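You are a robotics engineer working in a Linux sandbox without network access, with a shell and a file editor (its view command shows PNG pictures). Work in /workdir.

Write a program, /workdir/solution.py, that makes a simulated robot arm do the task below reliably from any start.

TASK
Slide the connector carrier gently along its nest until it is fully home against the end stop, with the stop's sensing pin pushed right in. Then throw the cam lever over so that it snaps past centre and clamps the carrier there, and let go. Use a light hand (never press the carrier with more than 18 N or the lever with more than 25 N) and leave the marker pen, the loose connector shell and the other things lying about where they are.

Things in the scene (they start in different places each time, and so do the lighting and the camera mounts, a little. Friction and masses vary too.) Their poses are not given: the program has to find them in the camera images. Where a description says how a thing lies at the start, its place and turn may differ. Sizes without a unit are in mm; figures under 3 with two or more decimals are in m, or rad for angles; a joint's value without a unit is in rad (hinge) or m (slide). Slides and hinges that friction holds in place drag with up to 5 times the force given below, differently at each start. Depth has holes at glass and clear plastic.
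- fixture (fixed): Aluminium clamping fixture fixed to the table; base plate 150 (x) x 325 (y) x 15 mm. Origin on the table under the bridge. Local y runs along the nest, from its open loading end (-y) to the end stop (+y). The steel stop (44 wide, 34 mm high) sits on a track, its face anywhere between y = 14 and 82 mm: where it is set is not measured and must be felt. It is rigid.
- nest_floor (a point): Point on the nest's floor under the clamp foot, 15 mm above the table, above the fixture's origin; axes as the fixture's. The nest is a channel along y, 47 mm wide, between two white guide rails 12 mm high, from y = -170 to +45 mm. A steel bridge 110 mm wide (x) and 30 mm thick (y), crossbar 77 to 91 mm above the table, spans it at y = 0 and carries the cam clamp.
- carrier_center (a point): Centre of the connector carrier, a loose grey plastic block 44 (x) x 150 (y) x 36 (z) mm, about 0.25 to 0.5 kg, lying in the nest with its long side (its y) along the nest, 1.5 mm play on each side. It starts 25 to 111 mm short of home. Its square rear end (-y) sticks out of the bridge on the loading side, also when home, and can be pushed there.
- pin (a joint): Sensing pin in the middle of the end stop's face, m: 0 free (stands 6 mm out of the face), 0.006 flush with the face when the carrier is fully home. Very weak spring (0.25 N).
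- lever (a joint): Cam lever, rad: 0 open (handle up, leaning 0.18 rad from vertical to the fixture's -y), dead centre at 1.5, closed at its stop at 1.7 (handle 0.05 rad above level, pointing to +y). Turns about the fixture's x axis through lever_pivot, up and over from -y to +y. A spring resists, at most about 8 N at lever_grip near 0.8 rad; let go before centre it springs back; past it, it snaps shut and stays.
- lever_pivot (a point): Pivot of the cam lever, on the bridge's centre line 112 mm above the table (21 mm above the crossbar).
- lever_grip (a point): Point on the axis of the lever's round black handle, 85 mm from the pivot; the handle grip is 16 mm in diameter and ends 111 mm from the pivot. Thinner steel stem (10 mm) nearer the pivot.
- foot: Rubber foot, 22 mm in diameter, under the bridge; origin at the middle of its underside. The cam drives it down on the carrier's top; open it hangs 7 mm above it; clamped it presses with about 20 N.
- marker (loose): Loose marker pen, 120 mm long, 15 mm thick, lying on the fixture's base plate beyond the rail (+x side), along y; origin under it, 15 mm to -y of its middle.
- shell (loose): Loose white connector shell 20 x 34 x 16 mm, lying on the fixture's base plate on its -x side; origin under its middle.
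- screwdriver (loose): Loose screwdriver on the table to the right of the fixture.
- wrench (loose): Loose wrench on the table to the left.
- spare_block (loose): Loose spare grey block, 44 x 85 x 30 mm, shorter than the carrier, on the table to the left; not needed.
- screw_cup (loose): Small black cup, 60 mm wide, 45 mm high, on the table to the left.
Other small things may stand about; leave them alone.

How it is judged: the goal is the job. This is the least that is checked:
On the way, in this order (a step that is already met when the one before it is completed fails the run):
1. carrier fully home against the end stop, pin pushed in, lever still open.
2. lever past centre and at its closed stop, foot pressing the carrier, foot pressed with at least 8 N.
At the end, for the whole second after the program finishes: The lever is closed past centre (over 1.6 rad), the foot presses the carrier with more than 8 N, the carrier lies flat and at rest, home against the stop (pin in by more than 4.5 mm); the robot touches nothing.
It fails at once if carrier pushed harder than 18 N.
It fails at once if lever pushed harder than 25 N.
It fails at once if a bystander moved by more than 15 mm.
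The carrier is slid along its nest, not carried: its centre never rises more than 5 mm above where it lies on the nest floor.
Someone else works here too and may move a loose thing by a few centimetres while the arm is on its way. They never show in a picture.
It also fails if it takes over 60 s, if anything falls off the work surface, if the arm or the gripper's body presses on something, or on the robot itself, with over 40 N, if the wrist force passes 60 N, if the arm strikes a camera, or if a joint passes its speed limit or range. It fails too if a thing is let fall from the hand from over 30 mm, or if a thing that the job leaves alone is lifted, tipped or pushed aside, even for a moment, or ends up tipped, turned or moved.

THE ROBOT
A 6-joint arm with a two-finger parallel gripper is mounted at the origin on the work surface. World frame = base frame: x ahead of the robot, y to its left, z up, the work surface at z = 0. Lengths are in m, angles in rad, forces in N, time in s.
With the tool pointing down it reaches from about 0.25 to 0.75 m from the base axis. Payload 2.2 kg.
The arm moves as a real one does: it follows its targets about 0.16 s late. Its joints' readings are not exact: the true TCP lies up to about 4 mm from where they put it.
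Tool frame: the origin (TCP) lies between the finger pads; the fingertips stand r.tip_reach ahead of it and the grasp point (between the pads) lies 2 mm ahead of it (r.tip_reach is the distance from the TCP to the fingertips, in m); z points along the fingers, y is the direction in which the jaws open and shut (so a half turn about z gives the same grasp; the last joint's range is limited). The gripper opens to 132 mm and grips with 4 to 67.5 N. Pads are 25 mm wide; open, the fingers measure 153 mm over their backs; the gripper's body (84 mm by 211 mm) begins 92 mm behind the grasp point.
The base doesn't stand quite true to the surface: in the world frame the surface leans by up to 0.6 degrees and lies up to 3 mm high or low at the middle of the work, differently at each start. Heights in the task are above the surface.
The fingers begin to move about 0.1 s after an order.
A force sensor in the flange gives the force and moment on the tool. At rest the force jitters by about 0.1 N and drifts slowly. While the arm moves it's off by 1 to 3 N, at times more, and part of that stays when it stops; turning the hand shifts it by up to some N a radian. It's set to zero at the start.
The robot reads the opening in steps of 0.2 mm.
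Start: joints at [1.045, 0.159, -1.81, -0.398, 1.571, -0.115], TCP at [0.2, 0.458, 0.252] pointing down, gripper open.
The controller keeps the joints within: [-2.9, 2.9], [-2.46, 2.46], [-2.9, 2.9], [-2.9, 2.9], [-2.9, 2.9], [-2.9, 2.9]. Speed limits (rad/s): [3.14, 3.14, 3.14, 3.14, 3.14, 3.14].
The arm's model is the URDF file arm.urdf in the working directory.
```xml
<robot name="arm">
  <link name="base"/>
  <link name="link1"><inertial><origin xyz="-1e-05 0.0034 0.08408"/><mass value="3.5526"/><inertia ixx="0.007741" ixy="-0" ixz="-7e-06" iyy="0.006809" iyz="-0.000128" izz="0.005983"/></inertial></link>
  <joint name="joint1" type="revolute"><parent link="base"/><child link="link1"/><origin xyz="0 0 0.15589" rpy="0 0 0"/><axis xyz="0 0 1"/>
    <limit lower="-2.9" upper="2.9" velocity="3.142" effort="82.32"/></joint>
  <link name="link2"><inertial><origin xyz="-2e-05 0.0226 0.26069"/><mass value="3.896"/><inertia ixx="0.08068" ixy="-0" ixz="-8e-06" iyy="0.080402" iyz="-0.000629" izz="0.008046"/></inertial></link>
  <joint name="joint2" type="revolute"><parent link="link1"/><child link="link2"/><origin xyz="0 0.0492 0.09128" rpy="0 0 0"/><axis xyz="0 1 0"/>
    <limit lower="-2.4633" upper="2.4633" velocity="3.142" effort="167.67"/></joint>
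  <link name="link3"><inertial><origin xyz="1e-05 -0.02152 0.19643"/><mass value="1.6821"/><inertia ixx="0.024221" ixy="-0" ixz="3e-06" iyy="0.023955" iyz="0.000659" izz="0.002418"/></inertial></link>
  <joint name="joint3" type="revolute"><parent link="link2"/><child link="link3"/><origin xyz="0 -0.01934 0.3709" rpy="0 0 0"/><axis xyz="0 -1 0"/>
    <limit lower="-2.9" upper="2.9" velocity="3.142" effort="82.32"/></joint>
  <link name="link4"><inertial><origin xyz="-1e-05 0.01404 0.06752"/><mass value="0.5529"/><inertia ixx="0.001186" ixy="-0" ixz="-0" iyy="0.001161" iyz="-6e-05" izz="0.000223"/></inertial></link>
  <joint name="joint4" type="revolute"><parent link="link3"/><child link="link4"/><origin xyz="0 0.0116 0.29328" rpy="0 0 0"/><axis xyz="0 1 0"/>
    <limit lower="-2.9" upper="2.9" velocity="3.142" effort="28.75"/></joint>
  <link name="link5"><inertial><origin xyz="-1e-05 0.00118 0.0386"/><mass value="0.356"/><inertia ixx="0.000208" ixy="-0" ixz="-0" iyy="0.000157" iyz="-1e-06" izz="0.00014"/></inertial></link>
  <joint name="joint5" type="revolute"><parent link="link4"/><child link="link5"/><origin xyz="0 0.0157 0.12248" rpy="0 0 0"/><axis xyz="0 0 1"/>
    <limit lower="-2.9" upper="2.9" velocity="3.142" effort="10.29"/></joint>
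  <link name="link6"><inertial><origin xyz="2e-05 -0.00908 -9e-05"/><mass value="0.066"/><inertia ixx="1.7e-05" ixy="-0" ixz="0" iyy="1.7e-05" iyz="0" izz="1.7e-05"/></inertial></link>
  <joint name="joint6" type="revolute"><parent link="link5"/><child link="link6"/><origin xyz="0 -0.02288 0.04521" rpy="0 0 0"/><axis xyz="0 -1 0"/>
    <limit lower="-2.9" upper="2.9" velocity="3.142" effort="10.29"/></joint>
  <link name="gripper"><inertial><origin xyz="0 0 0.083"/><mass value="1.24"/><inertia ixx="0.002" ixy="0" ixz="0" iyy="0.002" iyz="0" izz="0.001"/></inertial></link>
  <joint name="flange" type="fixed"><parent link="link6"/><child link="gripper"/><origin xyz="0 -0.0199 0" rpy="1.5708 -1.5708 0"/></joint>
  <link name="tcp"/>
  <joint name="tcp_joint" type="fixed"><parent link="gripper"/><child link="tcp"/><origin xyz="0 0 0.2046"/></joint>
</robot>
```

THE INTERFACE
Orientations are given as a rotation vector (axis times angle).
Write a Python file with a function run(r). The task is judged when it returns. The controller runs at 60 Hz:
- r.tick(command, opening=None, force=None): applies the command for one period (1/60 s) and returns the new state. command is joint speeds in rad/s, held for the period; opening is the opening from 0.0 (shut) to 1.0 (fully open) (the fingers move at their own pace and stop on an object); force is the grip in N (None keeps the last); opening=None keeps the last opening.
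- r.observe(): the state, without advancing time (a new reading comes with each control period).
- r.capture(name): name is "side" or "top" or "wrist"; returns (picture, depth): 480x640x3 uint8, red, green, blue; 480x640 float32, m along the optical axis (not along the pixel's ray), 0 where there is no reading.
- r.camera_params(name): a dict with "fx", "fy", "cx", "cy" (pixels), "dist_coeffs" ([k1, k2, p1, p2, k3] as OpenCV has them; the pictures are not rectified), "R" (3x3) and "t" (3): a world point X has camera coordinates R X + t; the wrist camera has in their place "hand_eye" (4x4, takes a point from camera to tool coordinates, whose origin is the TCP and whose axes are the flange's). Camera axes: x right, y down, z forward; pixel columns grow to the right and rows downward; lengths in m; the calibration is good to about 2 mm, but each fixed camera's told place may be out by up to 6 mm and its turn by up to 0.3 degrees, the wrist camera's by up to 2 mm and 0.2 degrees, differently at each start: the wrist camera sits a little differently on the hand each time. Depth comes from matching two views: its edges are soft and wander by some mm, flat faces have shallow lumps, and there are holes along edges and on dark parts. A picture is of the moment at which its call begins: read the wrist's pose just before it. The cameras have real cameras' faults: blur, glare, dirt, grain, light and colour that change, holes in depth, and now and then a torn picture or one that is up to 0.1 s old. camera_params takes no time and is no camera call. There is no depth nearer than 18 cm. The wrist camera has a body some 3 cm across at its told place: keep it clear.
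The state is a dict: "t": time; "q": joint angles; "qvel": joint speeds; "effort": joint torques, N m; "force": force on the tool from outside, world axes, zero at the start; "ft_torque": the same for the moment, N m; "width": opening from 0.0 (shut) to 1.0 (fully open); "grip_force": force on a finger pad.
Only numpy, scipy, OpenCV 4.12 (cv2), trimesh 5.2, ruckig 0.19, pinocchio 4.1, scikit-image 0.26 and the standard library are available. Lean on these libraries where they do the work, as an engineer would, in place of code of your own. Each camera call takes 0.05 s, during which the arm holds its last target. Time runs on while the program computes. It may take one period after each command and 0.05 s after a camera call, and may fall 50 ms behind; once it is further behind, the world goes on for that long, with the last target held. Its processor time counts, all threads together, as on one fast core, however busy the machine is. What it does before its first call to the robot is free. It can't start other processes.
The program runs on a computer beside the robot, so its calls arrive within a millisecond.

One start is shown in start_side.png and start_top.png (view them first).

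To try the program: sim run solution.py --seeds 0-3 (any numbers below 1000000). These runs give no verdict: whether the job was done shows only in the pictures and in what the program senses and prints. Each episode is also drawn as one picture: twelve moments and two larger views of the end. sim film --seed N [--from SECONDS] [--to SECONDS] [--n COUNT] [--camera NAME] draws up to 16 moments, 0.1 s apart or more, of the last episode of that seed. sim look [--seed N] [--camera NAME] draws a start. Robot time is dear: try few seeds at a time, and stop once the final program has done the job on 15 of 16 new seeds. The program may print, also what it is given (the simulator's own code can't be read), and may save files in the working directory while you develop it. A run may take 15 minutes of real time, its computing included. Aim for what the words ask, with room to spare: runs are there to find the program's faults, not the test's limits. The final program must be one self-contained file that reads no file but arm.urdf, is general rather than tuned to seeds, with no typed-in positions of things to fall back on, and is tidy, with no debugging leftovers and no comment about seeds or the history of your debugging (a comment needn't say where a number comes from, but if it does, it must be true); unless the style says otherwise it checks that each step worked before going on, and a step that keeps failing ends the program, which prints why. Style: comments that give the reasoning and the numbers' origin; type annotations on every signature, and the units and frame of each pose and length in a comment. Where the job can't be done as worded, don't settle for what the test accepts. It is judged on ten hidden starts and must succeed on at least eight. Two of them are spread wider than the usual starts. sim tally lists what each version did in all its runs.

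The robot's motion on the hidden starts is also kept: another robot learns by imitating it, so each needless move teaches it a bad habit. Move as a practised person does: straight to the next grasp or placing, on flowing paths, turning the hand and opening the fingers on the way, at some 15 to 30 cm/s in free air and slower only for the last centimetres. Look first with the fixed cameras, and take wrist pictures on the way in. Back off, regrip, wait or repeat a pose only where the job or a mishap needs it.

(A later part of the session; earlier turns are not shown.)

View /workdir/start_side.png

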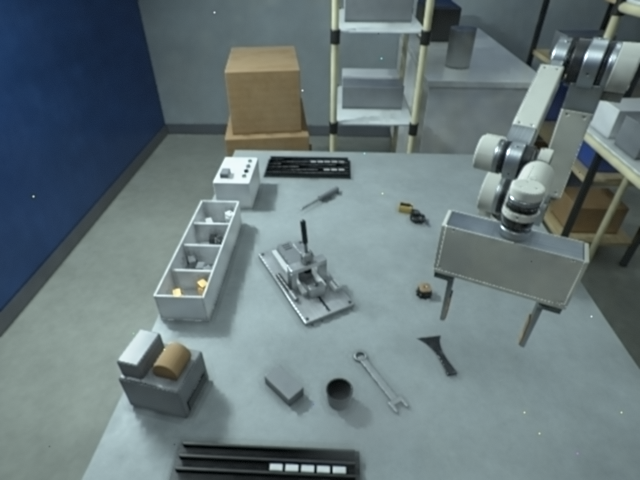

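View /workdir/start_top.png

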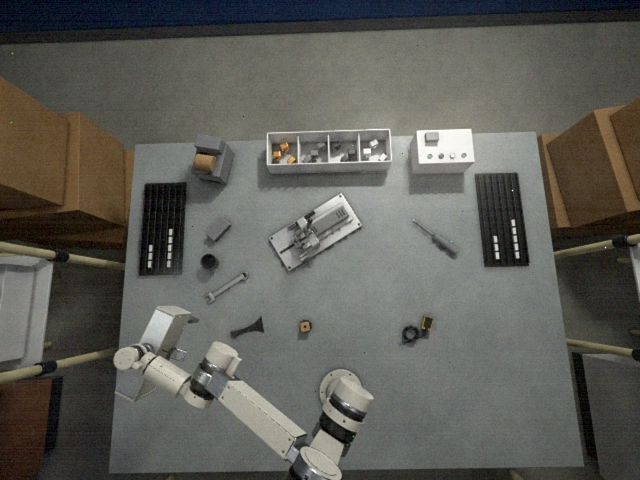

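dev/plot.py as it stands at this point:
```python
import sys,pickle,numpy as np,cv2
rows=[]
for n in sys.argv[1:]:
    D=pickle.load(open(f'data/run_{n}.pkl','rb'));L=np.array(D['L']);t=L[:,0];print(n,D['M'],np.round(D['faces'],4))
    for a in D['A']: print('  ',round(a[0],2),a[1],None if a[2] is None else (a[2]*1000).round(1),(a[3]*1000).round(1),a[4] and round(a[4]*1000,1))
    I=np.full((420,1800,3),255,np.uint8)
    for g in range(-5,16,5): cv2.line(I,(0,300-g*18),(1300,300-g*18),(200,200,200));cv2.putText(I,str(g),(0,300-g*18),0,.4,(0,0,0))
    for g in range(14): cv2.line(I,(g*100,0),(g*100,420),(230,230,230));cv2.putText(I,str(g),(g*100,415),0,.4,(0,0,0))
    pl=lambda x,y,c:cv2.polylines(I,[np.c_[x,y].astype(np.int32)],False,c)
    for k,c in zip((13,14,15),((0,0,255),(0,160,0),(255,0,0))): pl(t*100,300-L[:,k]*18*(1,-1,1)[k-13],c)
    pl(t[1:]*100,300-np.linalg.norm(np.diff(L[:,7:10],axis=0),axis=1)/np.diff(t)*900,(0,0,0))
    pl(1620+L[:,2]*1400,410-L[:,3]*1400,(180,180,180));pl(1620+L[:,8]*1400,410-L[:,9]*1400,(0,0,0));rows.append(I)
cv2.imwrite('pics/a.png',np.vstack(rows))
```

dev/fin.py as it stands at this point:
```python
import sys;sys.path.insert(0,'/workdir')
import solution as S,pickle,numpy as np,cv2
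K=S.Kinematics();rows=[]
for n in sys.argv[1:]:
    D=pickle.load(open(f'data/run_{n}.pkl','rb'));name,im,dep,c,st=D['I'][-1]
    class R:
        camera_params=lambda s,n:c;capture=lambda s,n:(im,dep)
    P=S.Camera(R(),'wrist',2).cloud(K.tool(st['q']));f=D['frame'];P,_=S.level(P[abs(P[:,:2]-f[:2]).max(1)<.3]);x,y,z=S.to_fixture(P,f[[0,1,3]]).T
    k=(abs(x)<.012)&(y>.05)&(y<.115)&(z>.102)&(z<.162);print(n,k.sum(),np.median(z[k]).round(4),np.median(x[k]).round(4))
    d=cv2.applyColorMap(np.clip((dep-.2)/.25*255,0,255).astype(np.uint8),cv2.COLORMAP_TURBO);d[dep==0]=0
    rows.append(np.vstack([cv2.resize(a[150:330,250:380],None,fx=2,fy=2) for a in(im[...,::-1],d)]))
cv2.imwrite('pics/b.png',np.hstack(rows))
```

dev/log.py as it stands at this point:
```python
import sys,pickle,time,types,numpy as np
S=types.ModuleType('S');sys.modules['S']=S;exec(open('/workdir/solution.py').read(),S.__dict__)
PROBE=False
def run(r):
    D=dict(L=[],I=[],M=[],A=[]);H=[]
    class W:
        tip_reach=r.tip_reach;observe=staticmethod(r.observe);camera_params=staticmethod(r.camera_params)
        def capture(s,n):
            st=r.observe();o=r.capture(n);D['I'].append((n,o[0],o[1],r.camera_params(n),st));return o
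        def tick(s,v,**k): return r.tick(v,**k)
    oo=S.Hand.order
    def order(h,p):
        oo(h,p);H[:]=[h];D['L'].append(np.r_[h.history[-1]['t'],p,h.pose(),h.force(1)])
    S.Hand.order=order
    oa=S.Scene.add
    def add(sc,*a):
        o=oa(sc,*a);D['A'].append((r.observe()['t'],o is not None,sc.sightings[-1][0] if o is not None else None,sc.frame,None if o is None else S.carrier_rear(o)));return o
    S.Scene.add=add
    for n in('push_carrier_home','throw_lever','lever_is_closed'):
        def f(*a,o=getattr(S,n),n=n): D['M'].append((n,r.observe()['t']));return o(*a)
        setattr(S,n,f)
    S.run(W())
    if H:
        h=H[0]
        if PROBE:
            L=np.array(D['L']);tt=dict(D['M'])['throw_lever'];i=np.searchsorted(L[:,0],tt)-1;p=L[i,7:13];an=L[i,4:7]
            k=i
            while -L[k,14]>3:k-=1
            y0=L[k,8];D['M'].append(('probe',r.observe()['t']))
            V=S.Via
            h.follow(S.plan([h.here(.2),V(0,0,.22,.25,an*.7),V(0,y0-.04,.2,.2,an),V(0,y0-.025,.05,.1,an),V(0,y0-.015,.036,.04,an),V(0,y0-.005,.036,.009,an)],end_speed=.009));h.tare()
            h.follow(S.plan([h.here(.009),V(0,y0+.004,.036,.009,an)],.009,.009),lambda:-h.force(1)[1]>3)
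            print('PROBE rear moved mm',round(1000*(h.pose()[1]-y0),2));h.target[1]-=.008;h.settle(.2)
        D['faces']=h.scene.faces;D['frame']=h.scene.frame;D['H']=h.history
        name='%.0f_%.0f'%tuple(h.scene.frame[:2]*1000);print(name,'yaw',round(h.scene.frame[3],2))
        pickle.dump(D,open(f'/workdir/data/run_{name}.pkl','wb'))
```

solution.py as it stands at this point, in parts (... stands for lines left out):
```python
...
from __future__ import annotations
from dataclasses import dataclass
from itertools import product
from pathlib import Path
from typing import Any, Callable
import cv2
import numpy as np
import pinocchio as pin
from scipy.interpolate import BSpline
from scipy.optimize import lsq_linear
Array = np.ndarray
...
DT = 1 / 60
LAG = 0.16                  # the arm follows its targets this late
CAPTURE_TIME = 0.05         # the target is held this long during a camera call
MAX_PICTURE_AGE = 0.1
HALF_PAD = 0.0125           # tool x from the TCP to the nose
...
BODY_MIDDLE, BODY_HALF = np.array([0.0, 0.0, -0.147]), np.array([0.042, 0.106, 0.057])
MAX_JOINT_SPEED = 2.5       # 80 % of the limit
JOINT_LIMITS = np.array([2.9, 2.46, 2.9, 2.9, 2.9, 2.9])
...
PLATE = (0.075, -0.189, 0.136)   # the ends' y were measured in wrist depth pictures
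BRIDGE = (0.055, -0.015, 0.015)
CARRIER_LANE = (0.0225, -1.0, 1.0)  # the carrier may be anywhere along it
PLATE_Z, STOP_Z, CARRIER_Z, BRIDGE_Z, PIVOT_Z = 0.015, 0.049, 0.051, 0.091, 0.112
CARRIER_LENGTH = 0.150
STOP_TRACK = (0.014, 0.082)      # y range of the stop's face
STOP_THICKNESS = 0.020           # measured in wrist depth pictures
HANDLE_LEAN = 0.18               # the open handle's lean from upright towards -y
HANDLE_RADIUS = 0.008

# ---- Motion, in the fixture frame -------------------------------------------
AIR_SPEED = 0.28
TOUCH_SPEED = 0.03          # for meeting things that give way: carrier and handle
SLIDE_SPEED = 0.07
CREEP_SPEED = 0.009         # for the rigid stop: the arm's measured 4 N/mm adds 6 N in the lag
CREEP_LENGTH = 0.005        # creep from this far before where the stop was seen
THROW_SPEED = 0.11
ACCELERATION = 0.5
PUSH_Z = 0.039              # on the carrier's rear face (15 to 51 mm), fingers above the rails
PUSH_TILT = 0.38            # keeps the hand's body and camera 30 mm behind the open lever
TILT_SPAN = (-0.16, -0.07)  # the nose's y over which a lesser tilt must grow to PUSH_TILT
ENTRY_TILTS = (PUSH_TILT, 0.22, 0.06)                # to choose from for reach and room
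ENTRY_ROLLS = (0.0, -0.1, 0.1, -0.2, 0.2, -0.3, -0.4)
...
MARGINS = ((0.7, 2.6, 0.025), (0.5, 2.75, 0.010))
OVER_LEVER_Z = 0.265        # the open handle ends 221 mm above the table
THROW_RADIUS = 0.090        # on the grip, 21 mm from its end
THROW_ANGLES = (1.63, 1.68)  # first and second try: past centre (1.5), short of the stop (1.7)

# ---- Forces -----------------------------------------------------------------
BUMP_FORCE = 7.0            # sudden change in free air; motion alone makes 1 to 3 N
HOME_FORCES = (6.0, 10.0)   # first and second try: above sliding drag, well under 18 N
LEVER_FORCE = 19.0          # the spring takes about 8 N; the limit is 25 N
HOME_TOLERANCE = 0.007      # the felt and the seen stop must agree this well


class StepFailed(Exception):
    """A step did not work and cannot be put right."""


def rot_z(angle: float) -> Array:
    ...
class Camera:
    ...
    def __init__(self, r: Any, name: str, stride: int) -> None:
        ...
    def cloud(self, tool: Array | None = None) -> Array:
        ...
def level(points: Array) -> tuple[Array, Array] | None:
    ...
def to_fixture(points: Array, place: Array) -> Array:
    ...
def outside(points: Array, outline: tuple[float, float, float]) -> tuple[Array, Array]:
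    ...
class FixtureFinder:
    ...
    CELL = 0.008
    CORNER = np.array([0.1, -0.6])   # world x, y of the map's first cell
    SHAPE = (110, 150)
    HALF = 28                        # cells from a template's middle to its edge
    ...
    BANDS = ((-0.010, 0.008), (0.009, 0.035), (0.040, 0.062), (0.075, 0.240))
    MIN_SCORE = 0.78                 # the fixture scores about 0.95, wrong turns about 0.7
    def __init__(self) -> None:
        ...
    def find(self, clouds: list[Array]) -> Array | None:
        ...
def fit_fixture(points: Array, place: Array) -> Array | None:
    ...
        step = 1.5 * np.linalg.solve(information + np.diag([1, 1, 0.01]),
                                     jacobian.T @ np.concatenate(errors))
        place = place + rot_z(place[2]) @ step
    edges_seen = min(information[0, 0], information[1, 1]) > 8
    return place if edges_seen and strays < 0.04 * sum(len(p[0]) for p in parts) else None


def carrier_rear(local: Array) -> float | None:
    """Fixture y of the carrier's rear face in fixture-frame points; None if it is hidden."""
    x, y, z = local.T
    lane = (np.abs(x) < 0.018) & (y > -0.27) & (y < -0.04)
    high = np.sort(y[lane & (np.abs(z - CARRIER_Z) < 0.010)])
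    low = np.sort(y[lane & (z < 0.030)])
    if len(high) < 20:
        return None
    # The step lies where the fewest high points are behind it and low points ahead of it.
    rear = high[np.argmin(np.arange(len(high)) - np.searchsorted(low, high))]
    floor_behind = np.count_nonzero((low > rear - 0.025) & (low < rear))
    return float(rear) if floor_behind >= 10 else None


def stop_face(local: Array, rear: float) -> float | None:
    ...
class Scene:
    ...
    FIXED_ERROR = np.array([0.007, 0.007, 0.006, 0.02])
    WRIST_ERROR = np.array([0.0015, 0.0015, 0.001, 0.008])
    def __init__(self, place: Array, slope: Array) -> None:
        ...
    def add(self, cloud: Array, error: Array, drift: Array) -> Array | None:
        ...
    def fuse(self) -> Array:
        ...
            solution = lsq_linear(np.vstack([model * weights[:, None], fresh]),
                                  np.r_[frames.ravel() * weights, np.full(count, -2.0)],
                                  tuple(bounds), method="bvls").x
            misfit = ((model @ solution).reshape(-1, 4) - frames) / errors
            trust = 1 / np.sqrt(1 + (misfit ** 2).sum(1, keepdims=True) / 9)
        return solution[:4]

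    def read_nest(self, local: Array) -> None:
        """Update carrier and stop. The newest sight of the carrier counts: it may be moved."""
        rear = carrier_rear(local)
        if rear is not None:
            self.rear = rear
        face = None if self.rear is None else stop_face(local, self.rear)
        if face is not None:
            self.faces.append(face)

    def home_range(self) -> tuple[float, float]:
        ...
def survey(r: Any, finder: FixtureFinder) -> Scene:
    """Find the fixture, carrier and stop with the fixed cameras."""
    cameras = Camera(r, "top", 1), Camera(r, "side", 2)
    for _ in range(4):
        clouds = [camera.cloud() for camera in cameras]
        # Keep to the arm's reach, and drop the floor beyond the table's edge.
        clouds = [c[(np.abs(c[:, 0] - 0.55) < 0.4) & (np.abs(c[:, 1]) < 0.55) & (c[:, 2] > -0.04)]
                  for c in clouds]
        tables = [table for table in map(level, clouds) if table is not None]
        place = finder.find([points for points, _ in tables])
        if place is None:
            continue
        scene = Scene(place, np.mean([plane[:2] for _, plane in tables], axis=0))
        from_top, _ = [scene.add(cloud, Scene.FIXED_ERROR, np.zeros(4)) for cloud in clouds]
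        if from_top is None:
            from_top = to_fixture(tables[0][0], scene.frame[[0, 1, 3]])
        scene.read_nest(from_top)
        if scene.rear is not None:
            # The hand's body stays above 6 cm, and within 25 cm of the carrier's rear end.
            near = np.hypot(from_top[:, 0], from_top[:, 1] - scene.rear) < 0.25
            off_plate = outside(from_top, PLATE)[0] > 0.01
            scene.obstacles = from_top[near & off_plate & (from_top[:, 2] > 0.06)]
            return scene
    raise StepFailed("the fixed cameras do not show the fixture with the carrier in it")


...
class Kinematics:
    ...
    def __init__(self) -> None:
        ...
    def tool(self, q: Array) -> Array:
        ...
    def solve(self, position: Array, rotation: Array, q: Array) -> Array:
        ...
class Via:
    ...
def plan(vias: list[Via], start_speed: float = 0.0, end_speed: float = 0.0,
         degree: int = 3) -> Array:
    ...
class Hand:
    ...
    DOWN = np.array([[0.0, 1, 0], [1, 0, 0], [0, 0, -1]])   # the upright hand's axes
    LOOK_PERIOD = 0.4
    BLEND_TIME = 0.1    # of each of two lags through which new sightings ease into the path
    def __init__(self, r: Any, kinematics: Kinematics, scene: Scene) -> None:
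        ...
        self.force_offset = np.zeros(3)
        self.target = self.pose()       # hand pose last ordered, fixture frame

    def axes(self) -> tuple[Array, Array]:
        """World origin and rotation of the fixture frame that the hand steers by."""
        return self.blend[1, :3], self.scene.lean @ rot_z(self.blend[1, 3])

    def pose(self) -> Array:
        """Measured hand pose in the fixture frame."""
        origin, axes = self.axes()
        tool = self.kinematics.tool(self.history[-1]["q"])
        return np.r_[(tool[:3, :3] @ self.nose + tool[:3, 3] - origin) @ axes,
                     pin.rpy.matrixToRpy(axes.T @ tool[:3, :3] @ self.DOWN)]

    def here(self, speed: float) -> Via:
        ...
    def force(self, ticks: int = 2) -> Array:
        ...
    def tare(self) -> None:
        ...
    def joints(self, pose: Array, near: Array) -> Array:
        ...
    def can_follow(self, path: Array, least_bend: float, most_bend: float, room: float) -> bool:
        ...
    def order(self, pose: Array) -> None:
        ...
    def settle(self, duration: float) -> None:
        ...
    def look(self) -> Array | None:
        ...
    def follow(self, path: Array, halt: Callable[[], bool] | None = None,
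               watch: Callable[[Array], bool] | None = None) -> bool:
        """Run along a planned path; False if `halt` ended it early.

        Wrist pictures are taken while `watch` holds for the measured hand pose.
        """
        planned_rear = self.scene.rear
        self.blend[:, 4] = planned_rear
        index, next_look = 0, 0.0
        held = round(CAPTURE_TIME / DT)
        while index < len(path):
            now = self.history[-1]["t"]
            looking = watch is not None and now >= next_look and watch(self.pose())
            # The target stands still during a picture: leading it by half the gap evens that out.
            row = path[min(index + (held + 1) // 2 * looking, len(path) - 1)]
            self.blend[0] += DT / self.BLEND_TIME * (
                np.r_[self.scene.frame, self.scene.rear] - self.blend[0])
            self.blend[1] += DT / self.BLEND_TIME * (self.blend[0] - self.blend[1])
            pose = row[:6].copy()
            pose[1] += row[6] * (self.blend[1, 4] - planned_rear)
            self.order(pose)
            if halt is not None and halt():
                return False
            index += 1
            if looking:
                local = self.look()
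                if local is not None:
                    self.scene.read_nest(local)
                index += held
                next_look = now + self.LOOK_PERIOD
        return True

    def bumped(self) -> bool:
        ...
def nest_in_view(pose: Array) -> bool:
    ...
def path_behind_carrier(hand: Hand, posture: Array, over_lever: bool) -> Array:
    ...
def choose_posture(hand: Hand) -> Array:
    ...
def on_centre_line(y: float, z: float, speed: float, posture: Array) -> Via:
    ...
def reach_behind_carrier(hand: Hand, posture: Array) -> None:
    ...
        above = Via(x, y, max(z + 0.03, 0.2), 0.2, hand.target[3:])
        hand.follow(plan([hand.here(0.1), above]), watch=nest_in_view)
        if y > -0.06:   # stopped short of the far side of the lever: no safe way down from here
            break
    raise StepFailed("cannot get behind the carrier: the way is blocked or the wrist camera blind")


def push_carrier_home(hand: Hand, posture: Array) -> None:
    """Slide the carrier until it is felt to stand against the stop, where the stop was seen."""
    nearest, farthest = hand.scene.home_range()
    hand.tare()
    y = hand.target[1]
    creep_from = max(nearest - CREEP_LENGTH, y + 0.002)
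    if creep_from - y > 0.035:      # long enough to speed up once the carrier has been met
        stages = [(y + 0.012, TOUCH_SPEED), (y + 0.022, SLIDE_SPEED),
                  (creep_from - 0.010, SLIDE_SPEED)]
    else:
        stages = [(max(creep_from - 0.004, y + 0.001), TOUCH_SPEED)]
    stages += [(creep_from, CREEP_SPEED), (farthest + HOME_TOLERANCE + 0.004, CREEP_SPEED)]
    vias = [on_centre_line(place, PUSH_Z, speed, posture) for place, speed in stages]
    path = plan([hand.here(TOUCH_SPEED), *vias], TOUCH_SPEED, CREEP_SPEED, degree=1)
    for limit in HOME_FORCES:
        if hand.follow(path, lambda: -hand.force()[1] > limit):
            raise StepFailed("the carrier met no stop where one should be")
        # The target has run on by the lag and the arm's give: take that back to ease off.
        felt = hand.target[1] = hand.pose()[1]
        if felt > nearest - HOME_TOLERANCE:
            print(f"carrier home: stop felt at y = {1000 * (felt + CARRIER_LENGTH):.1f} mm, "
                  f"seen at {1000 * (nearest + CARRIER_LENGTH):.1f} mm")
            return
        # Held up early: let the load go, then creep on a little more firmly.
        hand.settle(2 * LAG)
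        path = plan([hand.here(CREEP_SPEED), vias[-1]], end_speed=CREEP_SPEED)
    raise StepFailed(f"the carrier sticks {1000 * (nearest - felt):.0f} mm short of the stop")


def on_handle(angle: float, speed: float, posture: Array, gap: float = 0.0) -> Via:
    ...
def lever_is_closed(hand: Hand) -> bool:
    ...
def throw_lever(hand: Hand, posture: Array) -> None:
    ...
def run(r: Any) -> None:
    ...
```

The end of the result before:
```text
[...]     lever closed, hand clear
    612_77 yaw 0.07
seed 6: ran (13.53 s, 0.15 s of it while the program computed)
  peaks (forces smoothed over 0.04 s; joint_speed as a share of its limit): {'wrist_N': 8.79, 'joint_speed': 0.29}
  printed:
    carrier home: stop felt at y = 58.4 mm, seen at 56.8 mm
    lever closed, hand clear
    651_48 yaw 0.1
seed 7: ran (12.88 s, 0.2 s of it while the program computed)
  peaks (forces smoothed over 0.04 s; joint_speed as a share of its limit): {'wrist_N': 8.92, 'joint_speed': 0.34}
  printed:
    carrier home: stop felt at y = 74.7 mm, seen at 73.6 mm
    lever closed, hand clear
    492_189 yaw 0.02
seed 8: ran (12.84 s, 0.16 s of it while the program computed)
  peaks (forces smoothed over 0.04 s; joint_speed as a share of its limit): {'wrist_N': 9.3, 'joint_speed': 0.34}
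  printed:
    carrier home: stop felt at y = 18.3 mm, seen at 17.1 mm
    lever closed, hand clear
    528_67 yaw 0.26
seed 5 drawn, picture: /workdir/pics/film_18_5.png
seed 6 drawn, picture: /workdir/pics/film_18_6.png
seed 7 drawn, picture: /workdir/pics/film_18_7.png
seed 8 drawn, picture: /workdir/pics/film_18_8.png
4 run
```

```bash
cd /workdir; python3 dev/plot.py 651_-43 612_77 492_189 528_67; python3 dev/fin.py 651_-43 612_77 651_48 492_189 528_67
```

View /workdir/pics/a.png

View /workdir/pics/film_14_23.png

```text
651_-43 [('push_carrier_home', 5.65), ('throw_lever', 7.9667), ('lever_is_closed', 12.35)] [0.0474 0.0457 0.0449]
   0.24 True [652.6 -50.9   5.6 140.7] [652.6 -50.9   5.6 140.7] None
   0.24 True [653.6 -47.7   1.8 163.1] [653.1 -49.3   3.7 151.9] None
   0.48 True [652.3 -51.2   6.1 142.8] [652.3 -51.2   6.1 142.8] -168.0
   0.48 True [651.9 -49.2   2.1 161.3] [652.1 -50.2   4.1 152.1] None
   3.42 True [660.3 -54.7   3.1 166.3] [657.7 -51.5   3.5 161.1] None
   3.82 True [650.9 -41.9   5.1 154.3] [651.5 -42.7   4.7 154.8] -171.7
   4.22 True [ 6.523e+02 -4.670e+01  3.000e-01  1.567e+02] [651.6 -43.2   4.6 155. ] -168.3
   4.63 True [650.5 -43.5   5.4 156.1] [651.3 -43.2   4.9 155.2] -167.2
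   12.4 True [651.2 -41.9   4.9 158.2] [651.2 -42.9   4.9 155.7] None
612_77 [('push_carrier_home', 4.9167), ('throw_lever', 6.9667), ('lever_is_closed', 11.35)] [0.0395 0.04   0.043 ]
   0.25 True [613.2  71.9  -2.4  54.7] [613.2  71.9  -2.4  54.7] -160.9
   0.25 True [616.2  74.7  -0.9  66.2] [614.7  73.3  -1.6  60.5] None
   2.67 True [612.7  78.4  -2.3  66.1] [612.8  78.   -2.2  64.8] None
   3.07 True [612.4  77.1  -1.8  66.5] [612.6  77.5  -2.   65.6] -159.6
   3.47 True [613.1  73.2  -6.5  72.3] [612.5  77.1  -2.1  66.9] -157.9
   3.87 True [612.   75.9  -0.9  66.9] [612.3  76.9  -1.7  66.9] -158.6
   11.4 True [613.   77.6  -3.2  75.7] [612.5  77.   -2.1  68.4] None
492_189 [('push_carrier_home', 4.3333), ('throw_lever', 7.1167), ('lever_is_closed', 11.4833)] [0.0747 0.0736 0.0728]
   0.25 True [493.9 185.3   3.    8.1] [493.9 185.3   3.    8.1] -166.5
   0.25 True [497.3 189.2   2.4  13. ] [495.6 187.3   2.7  10.6] None
   2.08 True [4.969e+02 1.855e+02 1.000e-01 2.220e+01] [4.968e+02 1.856e+02 3.000e-01 1.950e+01] None
   2.48 True [491.5 189.9   0.9  17.9] [492.4 189.6   0.7  16.3] -169.5
   2.88 True [495.1 180.6  -7.3  18.8] [492.2 189.1   0.6  16. ] -167.1
   3.28 True [490.6 189.5   1.8  13.5] [491.7 189.4   1.   15.3] -168.9
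   11.53 True [492.8 189.4   0.7  21.7] [491.9 189.3   0.9  16.6] None
528_67 [('push_carrier_home', 4.875), ('throw_lever', 7.0583), ('lever_is_closed', 11.4917)] [0.0164 0.0179]
   0.26 True [532.   62.3   1.6 241.7] [532.   62.3   1.6 241.7] -175.2
   0.26 True [527.   60.2   1.8 254.4] [529.5  61.2   1.7 248.1] None
   2.66 True [528.   68.7  -1.7 257.1] [528.1  68.1  -1.5 255.1] None
   3.06 True [528.1  67.4  -1.3 258.6] [528.1  67.8  -1.4 256.7] -176.3
   3.46 True [527.9  66.9  -0.8 257.2] [528.   67.5  -1.2 256.8] -174.9
   3.86 True [530.   64.  -11.  254.9] [527.9  67.3  -1.4 256.1] -174.5
   11.54 True [527.9  67.   -2.  263.4] [527.9  67.2  -1.5 257.4] None
651_-43 333 0.1217 0.0006
612_77 301 0.1224 0.0002
651_48 323 0.1219 0.0013
492_189 332 0.1226 -0.0003
528_67 307 0.1225 -0.0004
```

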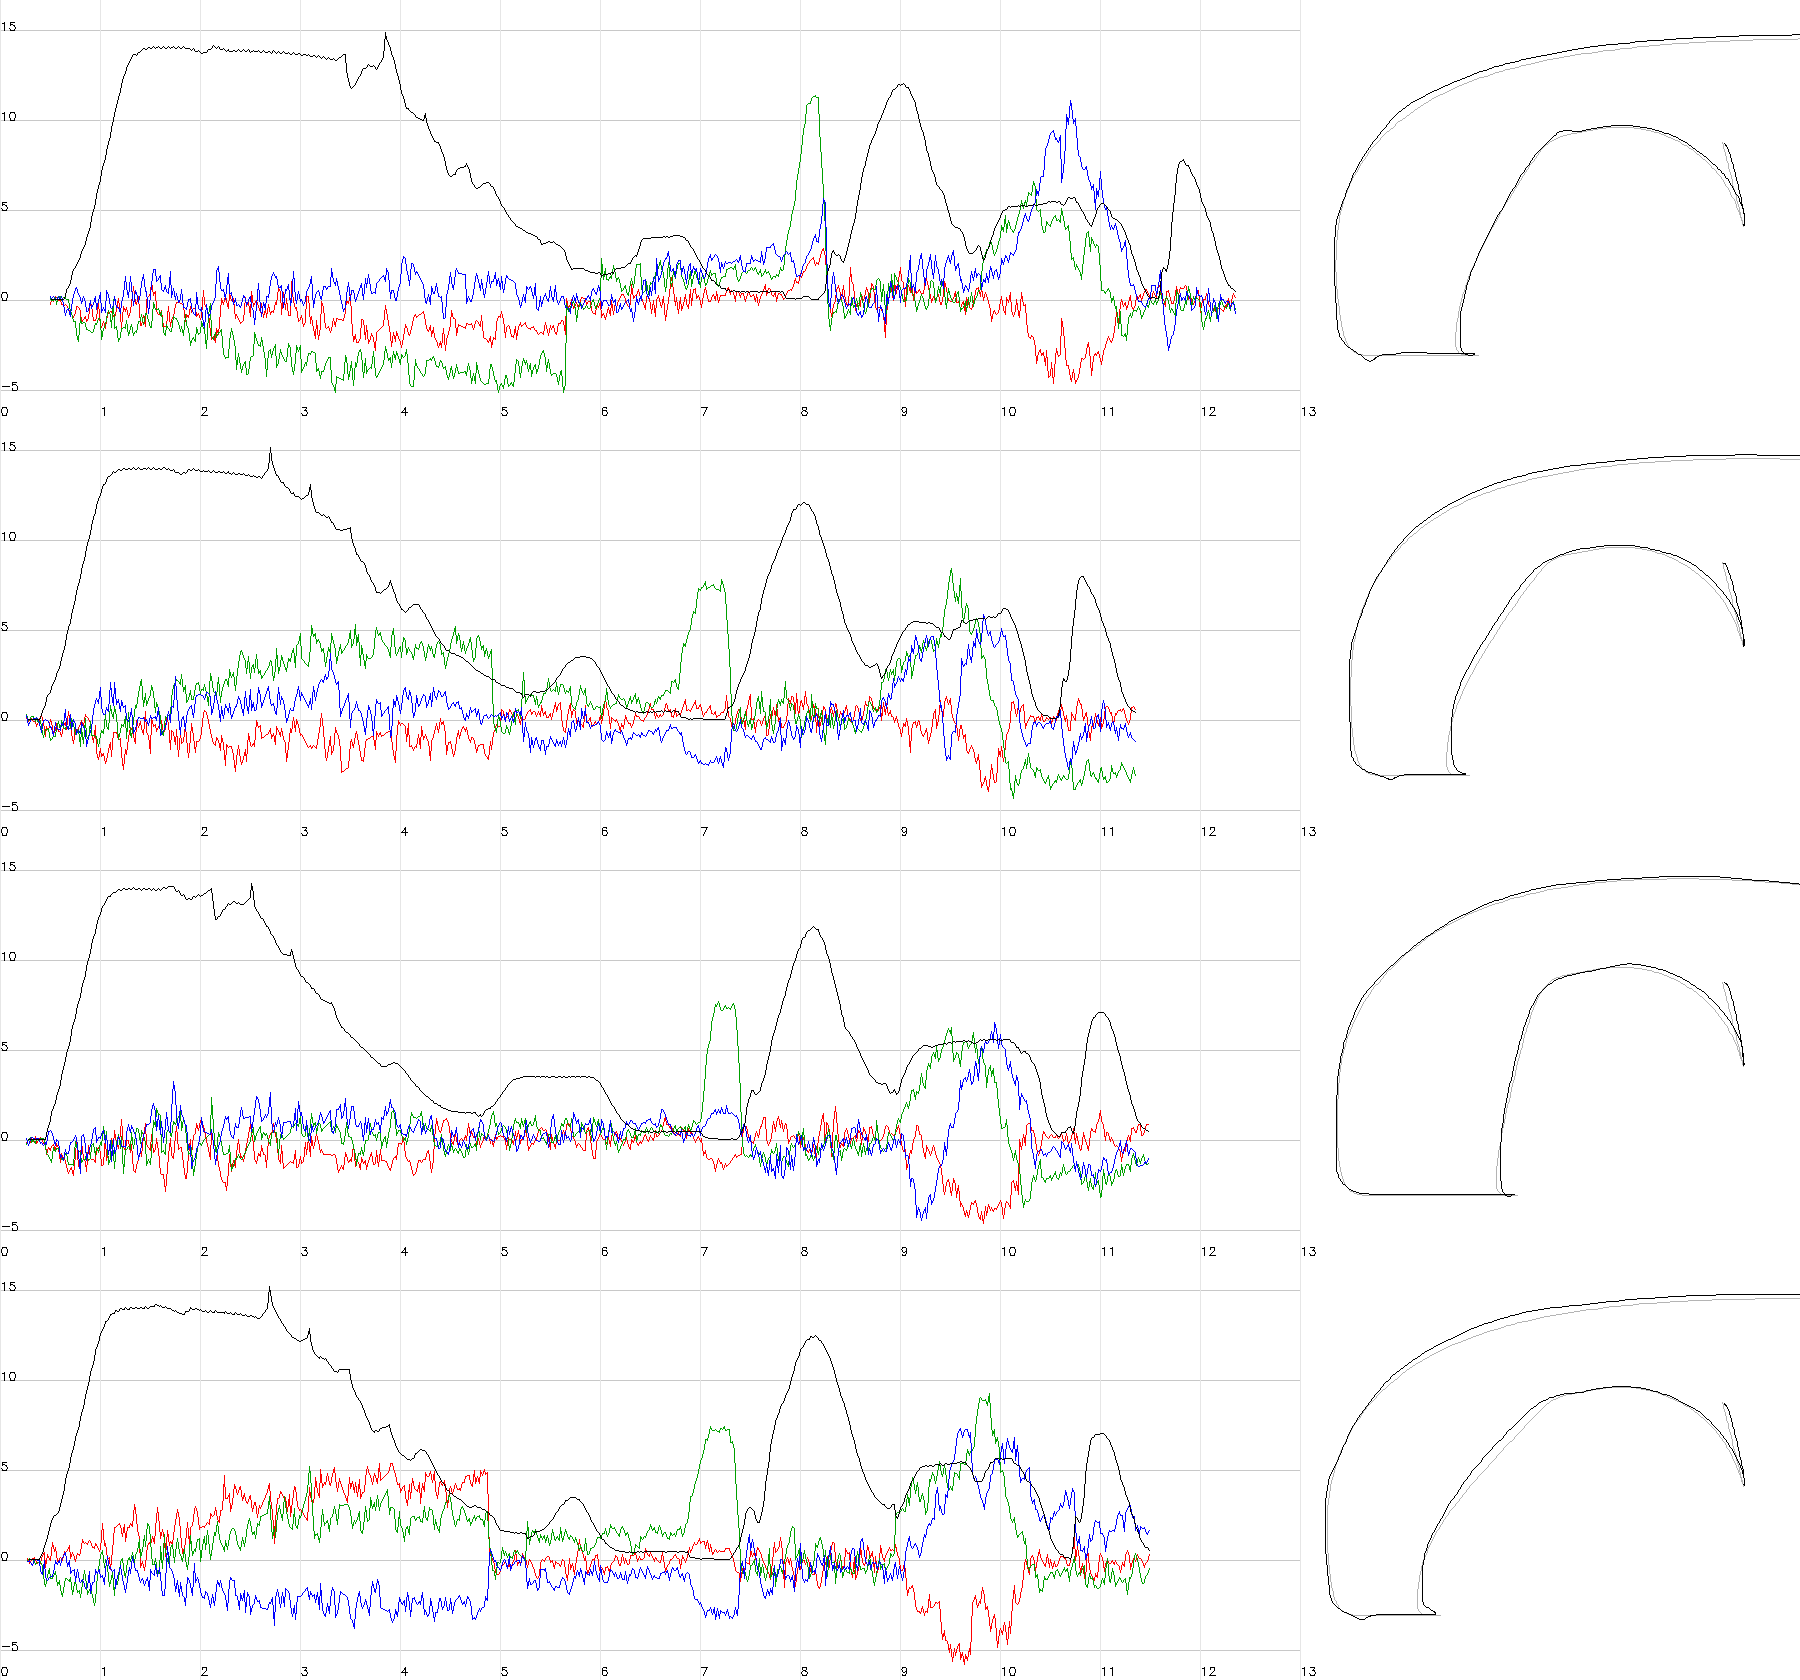

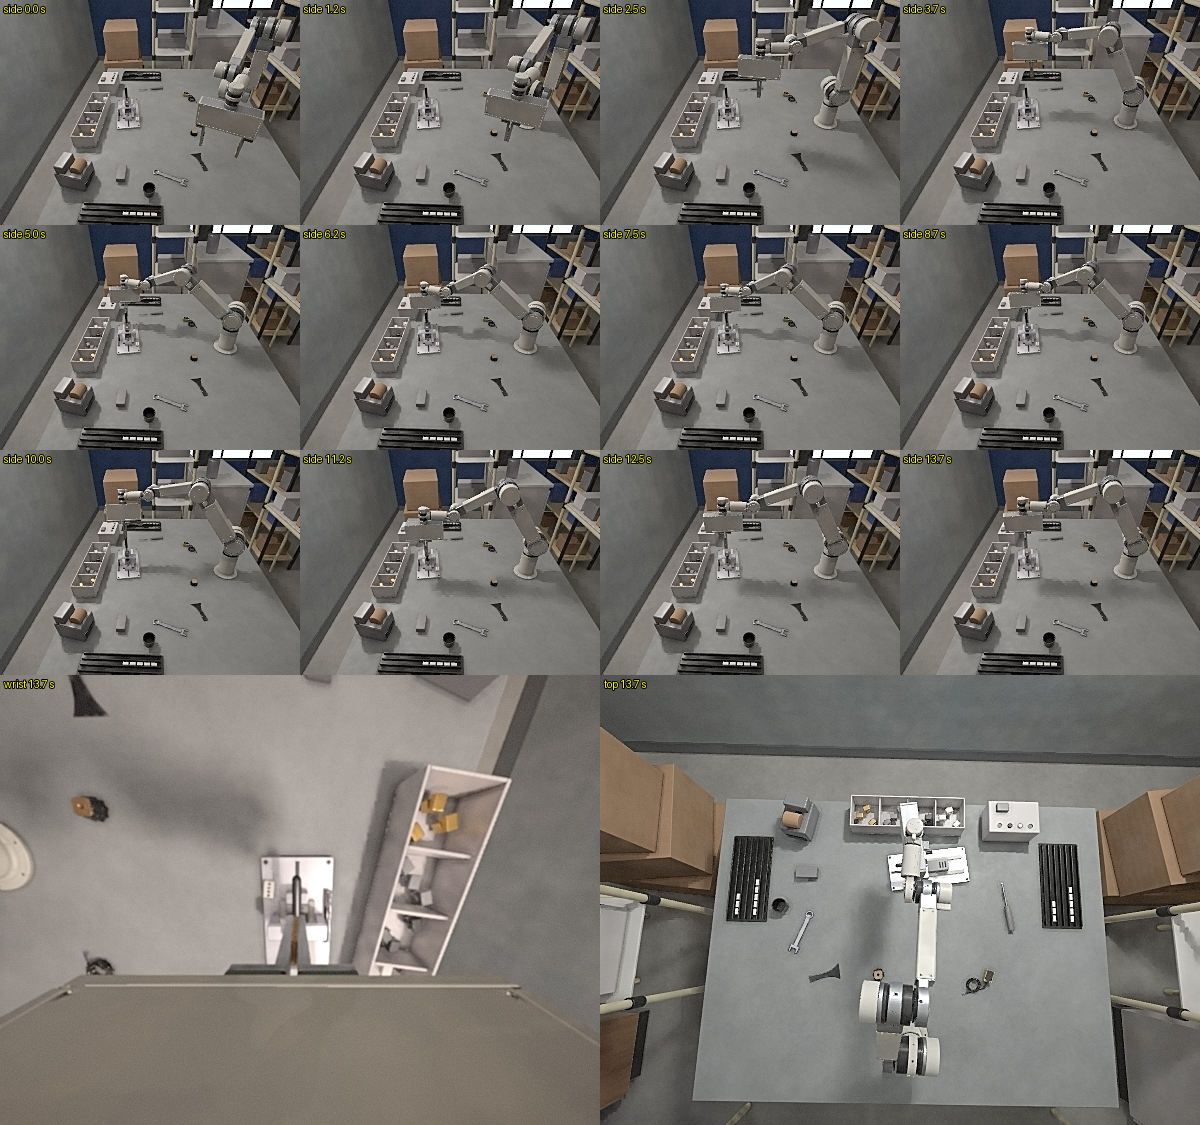

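```bash
cd /workdir; python3 - <<'E'
import pickle,glob,numpy as np
for f in sorted(glob.glob('data/run_*')):
    D=pickle.load(open(f,'rb'));L=np.array(D['L']);i=np.searchsorted(L[:,0],dict(D['M'])['throw_lever']+1e-3)-1
    vc=(L[i,2]-L[i-8,2]);ra=(L[8:,8]-L[:-8,8])/vc
    print(f,'ratio at halt',ra[i-8].round(2),ra[i-10].round(2),'min while creeping',ra[i-60:i-26].min().round(2),'peak',np.linalg.norm(L[i:i+30,13:],axis=1).max().round(1),'lever',np.linalg.norm(L[i+60:,13:],axis=1).max().round(1),'x err',(abs(L[i+110:i+200,7]).max()*1000).round(1))
s=open('solution.py').read()
def rep(a,b):
    global s
    assert s.count(a)==1,a
    s=s.replace(a,b)
rep("CREEP_SPEED = 0.009         # for the rigid stop: the arm's measured 4 N/mm adds 6 N in the lag","CREEP_SPEED = 0.007         # for the rigid stop: the force then rises up to 5 N more in the lag")
rep("HOME_FORCES = (6.0, 10.0)   # first and second try: above sliding drag, well under 18 N\n","")
rep("HOME_TOLERANCE = 0.007      # the felt and the seen stop must agree this well\n","""# First and second try at the stop: (force, how far short of the seen stop it may be felt).
# The force is above the sliding drag; 4 mm tells the stop from its pin, which stands 6 mm out.
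HOME_TRIES = ((6.0, 0.004), (8.0, 0.008))
PUSH_FORCE = 10.0           # ends the push even with no stall seen; the limit is 18 N
OVERRUN = 0.011             # how far past the seen stop to feel for it
""")
rep("farthest + HOME_TOLERANCE + 0.004","farthest + OVERRUN")
rep('''    for limit in HOME_FORCES:
        if hand.follow(path, lambda: -hand.force()[1] > limit):
''','''    for force, tolerance in HOME_TRIES:
        if hand.follow(path, lambda: is_blocked(hand, force)):
''')
rep("nearest - HOME_TOLERANCE","nearest - tolerance")
rep('''def push_carrier_home''','''def is_blocked(hand: Hand, force: float) -> bool:
    """Whether the push has met something rigid.

    Drag, the pin and the sensor's drift can add up to `force`, so the hand must stall too.
    """
    ticks = 8
    stalled = hand.pose()[1] - hand.pose(ticks)[1] < 0.5 * CREEP_SPEED * ticks * DT
    return bool(-hand.force()[1] > (force if stalled else PUSH_FORCE))


def push_carrier_home''')
rep('''    def pose(self) -> Array:
        """Measured hand pose in the fixture frame."""''','''    def pose(self, ticks_ago: int = 0) -> Array:
        """Measured hand pose in the fixture frame."""''')
rep('''self.kinematics.tool(self.history[-1]["q"])''','''self.kinematics.tool(self.history[-1 - ticks_ago]["q"])''')
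rep('''def carrier_rear(local: Array) -> float | None:
    """Fixture y of the carrier's rear face in fixture-frame points; None if it is hidden."""''','''def carrier_rear(local: Array, may_be_hidden: bool) -> float | None:
    """Fixture y of the carrier's rear face in fixture-frame points; None if it is not seen.

    Where the hand may hide it, an edge counts only if lower ground shows behind it.
    """''')
rep("low > rear - 0.025","low > rear - 0.045")
rep("if floor_behind >= 10 else","if floor_behind >= 10 or not may_be_hidden else")
rep("def read_nest(self, local: Array)","def read_nest(self, local: Array, from_wrist: bool)")
rep("rear = carrier_rear(local)","rear = carrier_rear(local, may_be_hidden=from_wrist)")
rep("read_nest(from_top)","read_nest(from_top, from_wrist=False)")
rep("read_nest(local)","read_nest(local, from_wrist=True)")
open('solution.py','w').write(s)
g=open('dev/log.py').read().replace("S.carrier_rear(o)","S.carrier_rear(o,True)").replace("    S.run(W())","    exec(HACK)\n    S.run(W())").replace("PROBE=False","PROBE=False;HACK=''")
open('dev/log.py','w').write(g)
open('dev/log_a.py','w').write(g.replace("HACK=''","HACK='S.THROW_ANGLES=(1.38,1.68);S.survey=(lambda o:lambda *a:(lambda s:(setattr(s,\"rear\",s.rear+.04),s)[1])(o(*a)))(S.survey)'"))
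E
sim run dev/log_a.py --seeds 1
```

```text
data/run_475_139.pkl ratio at halt 0.13 0.21 min while creeping 1.01 peak 7.4 lever 13.3 x err 1.6
data/run_492_189.pkl ratio at halt 0.41 0.64 min while creeping 0.99 peak 7.9 lever 8.3 x err 1.2
data/run_512_11.pkl ratio at halt 0.22 0.36 min while creeping 1.0 peak 10.1 lever 8.6 x err 1.8
data/run_528_67.pkl ratio at halt 0.11 0.15 min while creeping 0.97 peak 8.0 lever 11.0 x err 1.6
data/run_538_110.pkl ratio at halt 0.14 0.13 min while creeping 0.99 peak 10.5 lever 14.3 x err 2.5
data/run_566_66.pkl ratio at halt 0.17 0.36 min while creeping 0.99 peak 8.3 lever 10.7 x err 1.4
data/run_612_77.pkl ratio at halt 0.12 0.14 min while creeping 0.97 peak 8.1 lever 8.5 x err 1.5
data/run_622_49.pkl ratio at halt 0.36 0.58 min while creeping 1.02 peak 8.1 lever 12.8 x err 1.9
data/run_651_-43.pkl ratio at halt 0.18 0.39 min while creeping 1.01 peak 12.1 lever 12.3 x err 1.9
data/run_651_48.pkl ratio at halt 0.1 0.09 min while creeping 0.97 peak 7.3 lever 8.8 x err 1.4
seed 1: ran (18.58 s, 0.15 s of it while the program computed)
  peaks (forces smoothed over 0.04 s; joint_speed as a share of its limit): {'wrist_N': 9.23, 'joint_speed': 0.3}
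  printed:
    carrier home: stop felt at y = 43.7 mm, seen at 43.4 mm
    lever closed, hand clear
    559_97 yaw -0.04
seed 1 drawn, picture: /workdir/pics/film_19_1.png
1 run
```

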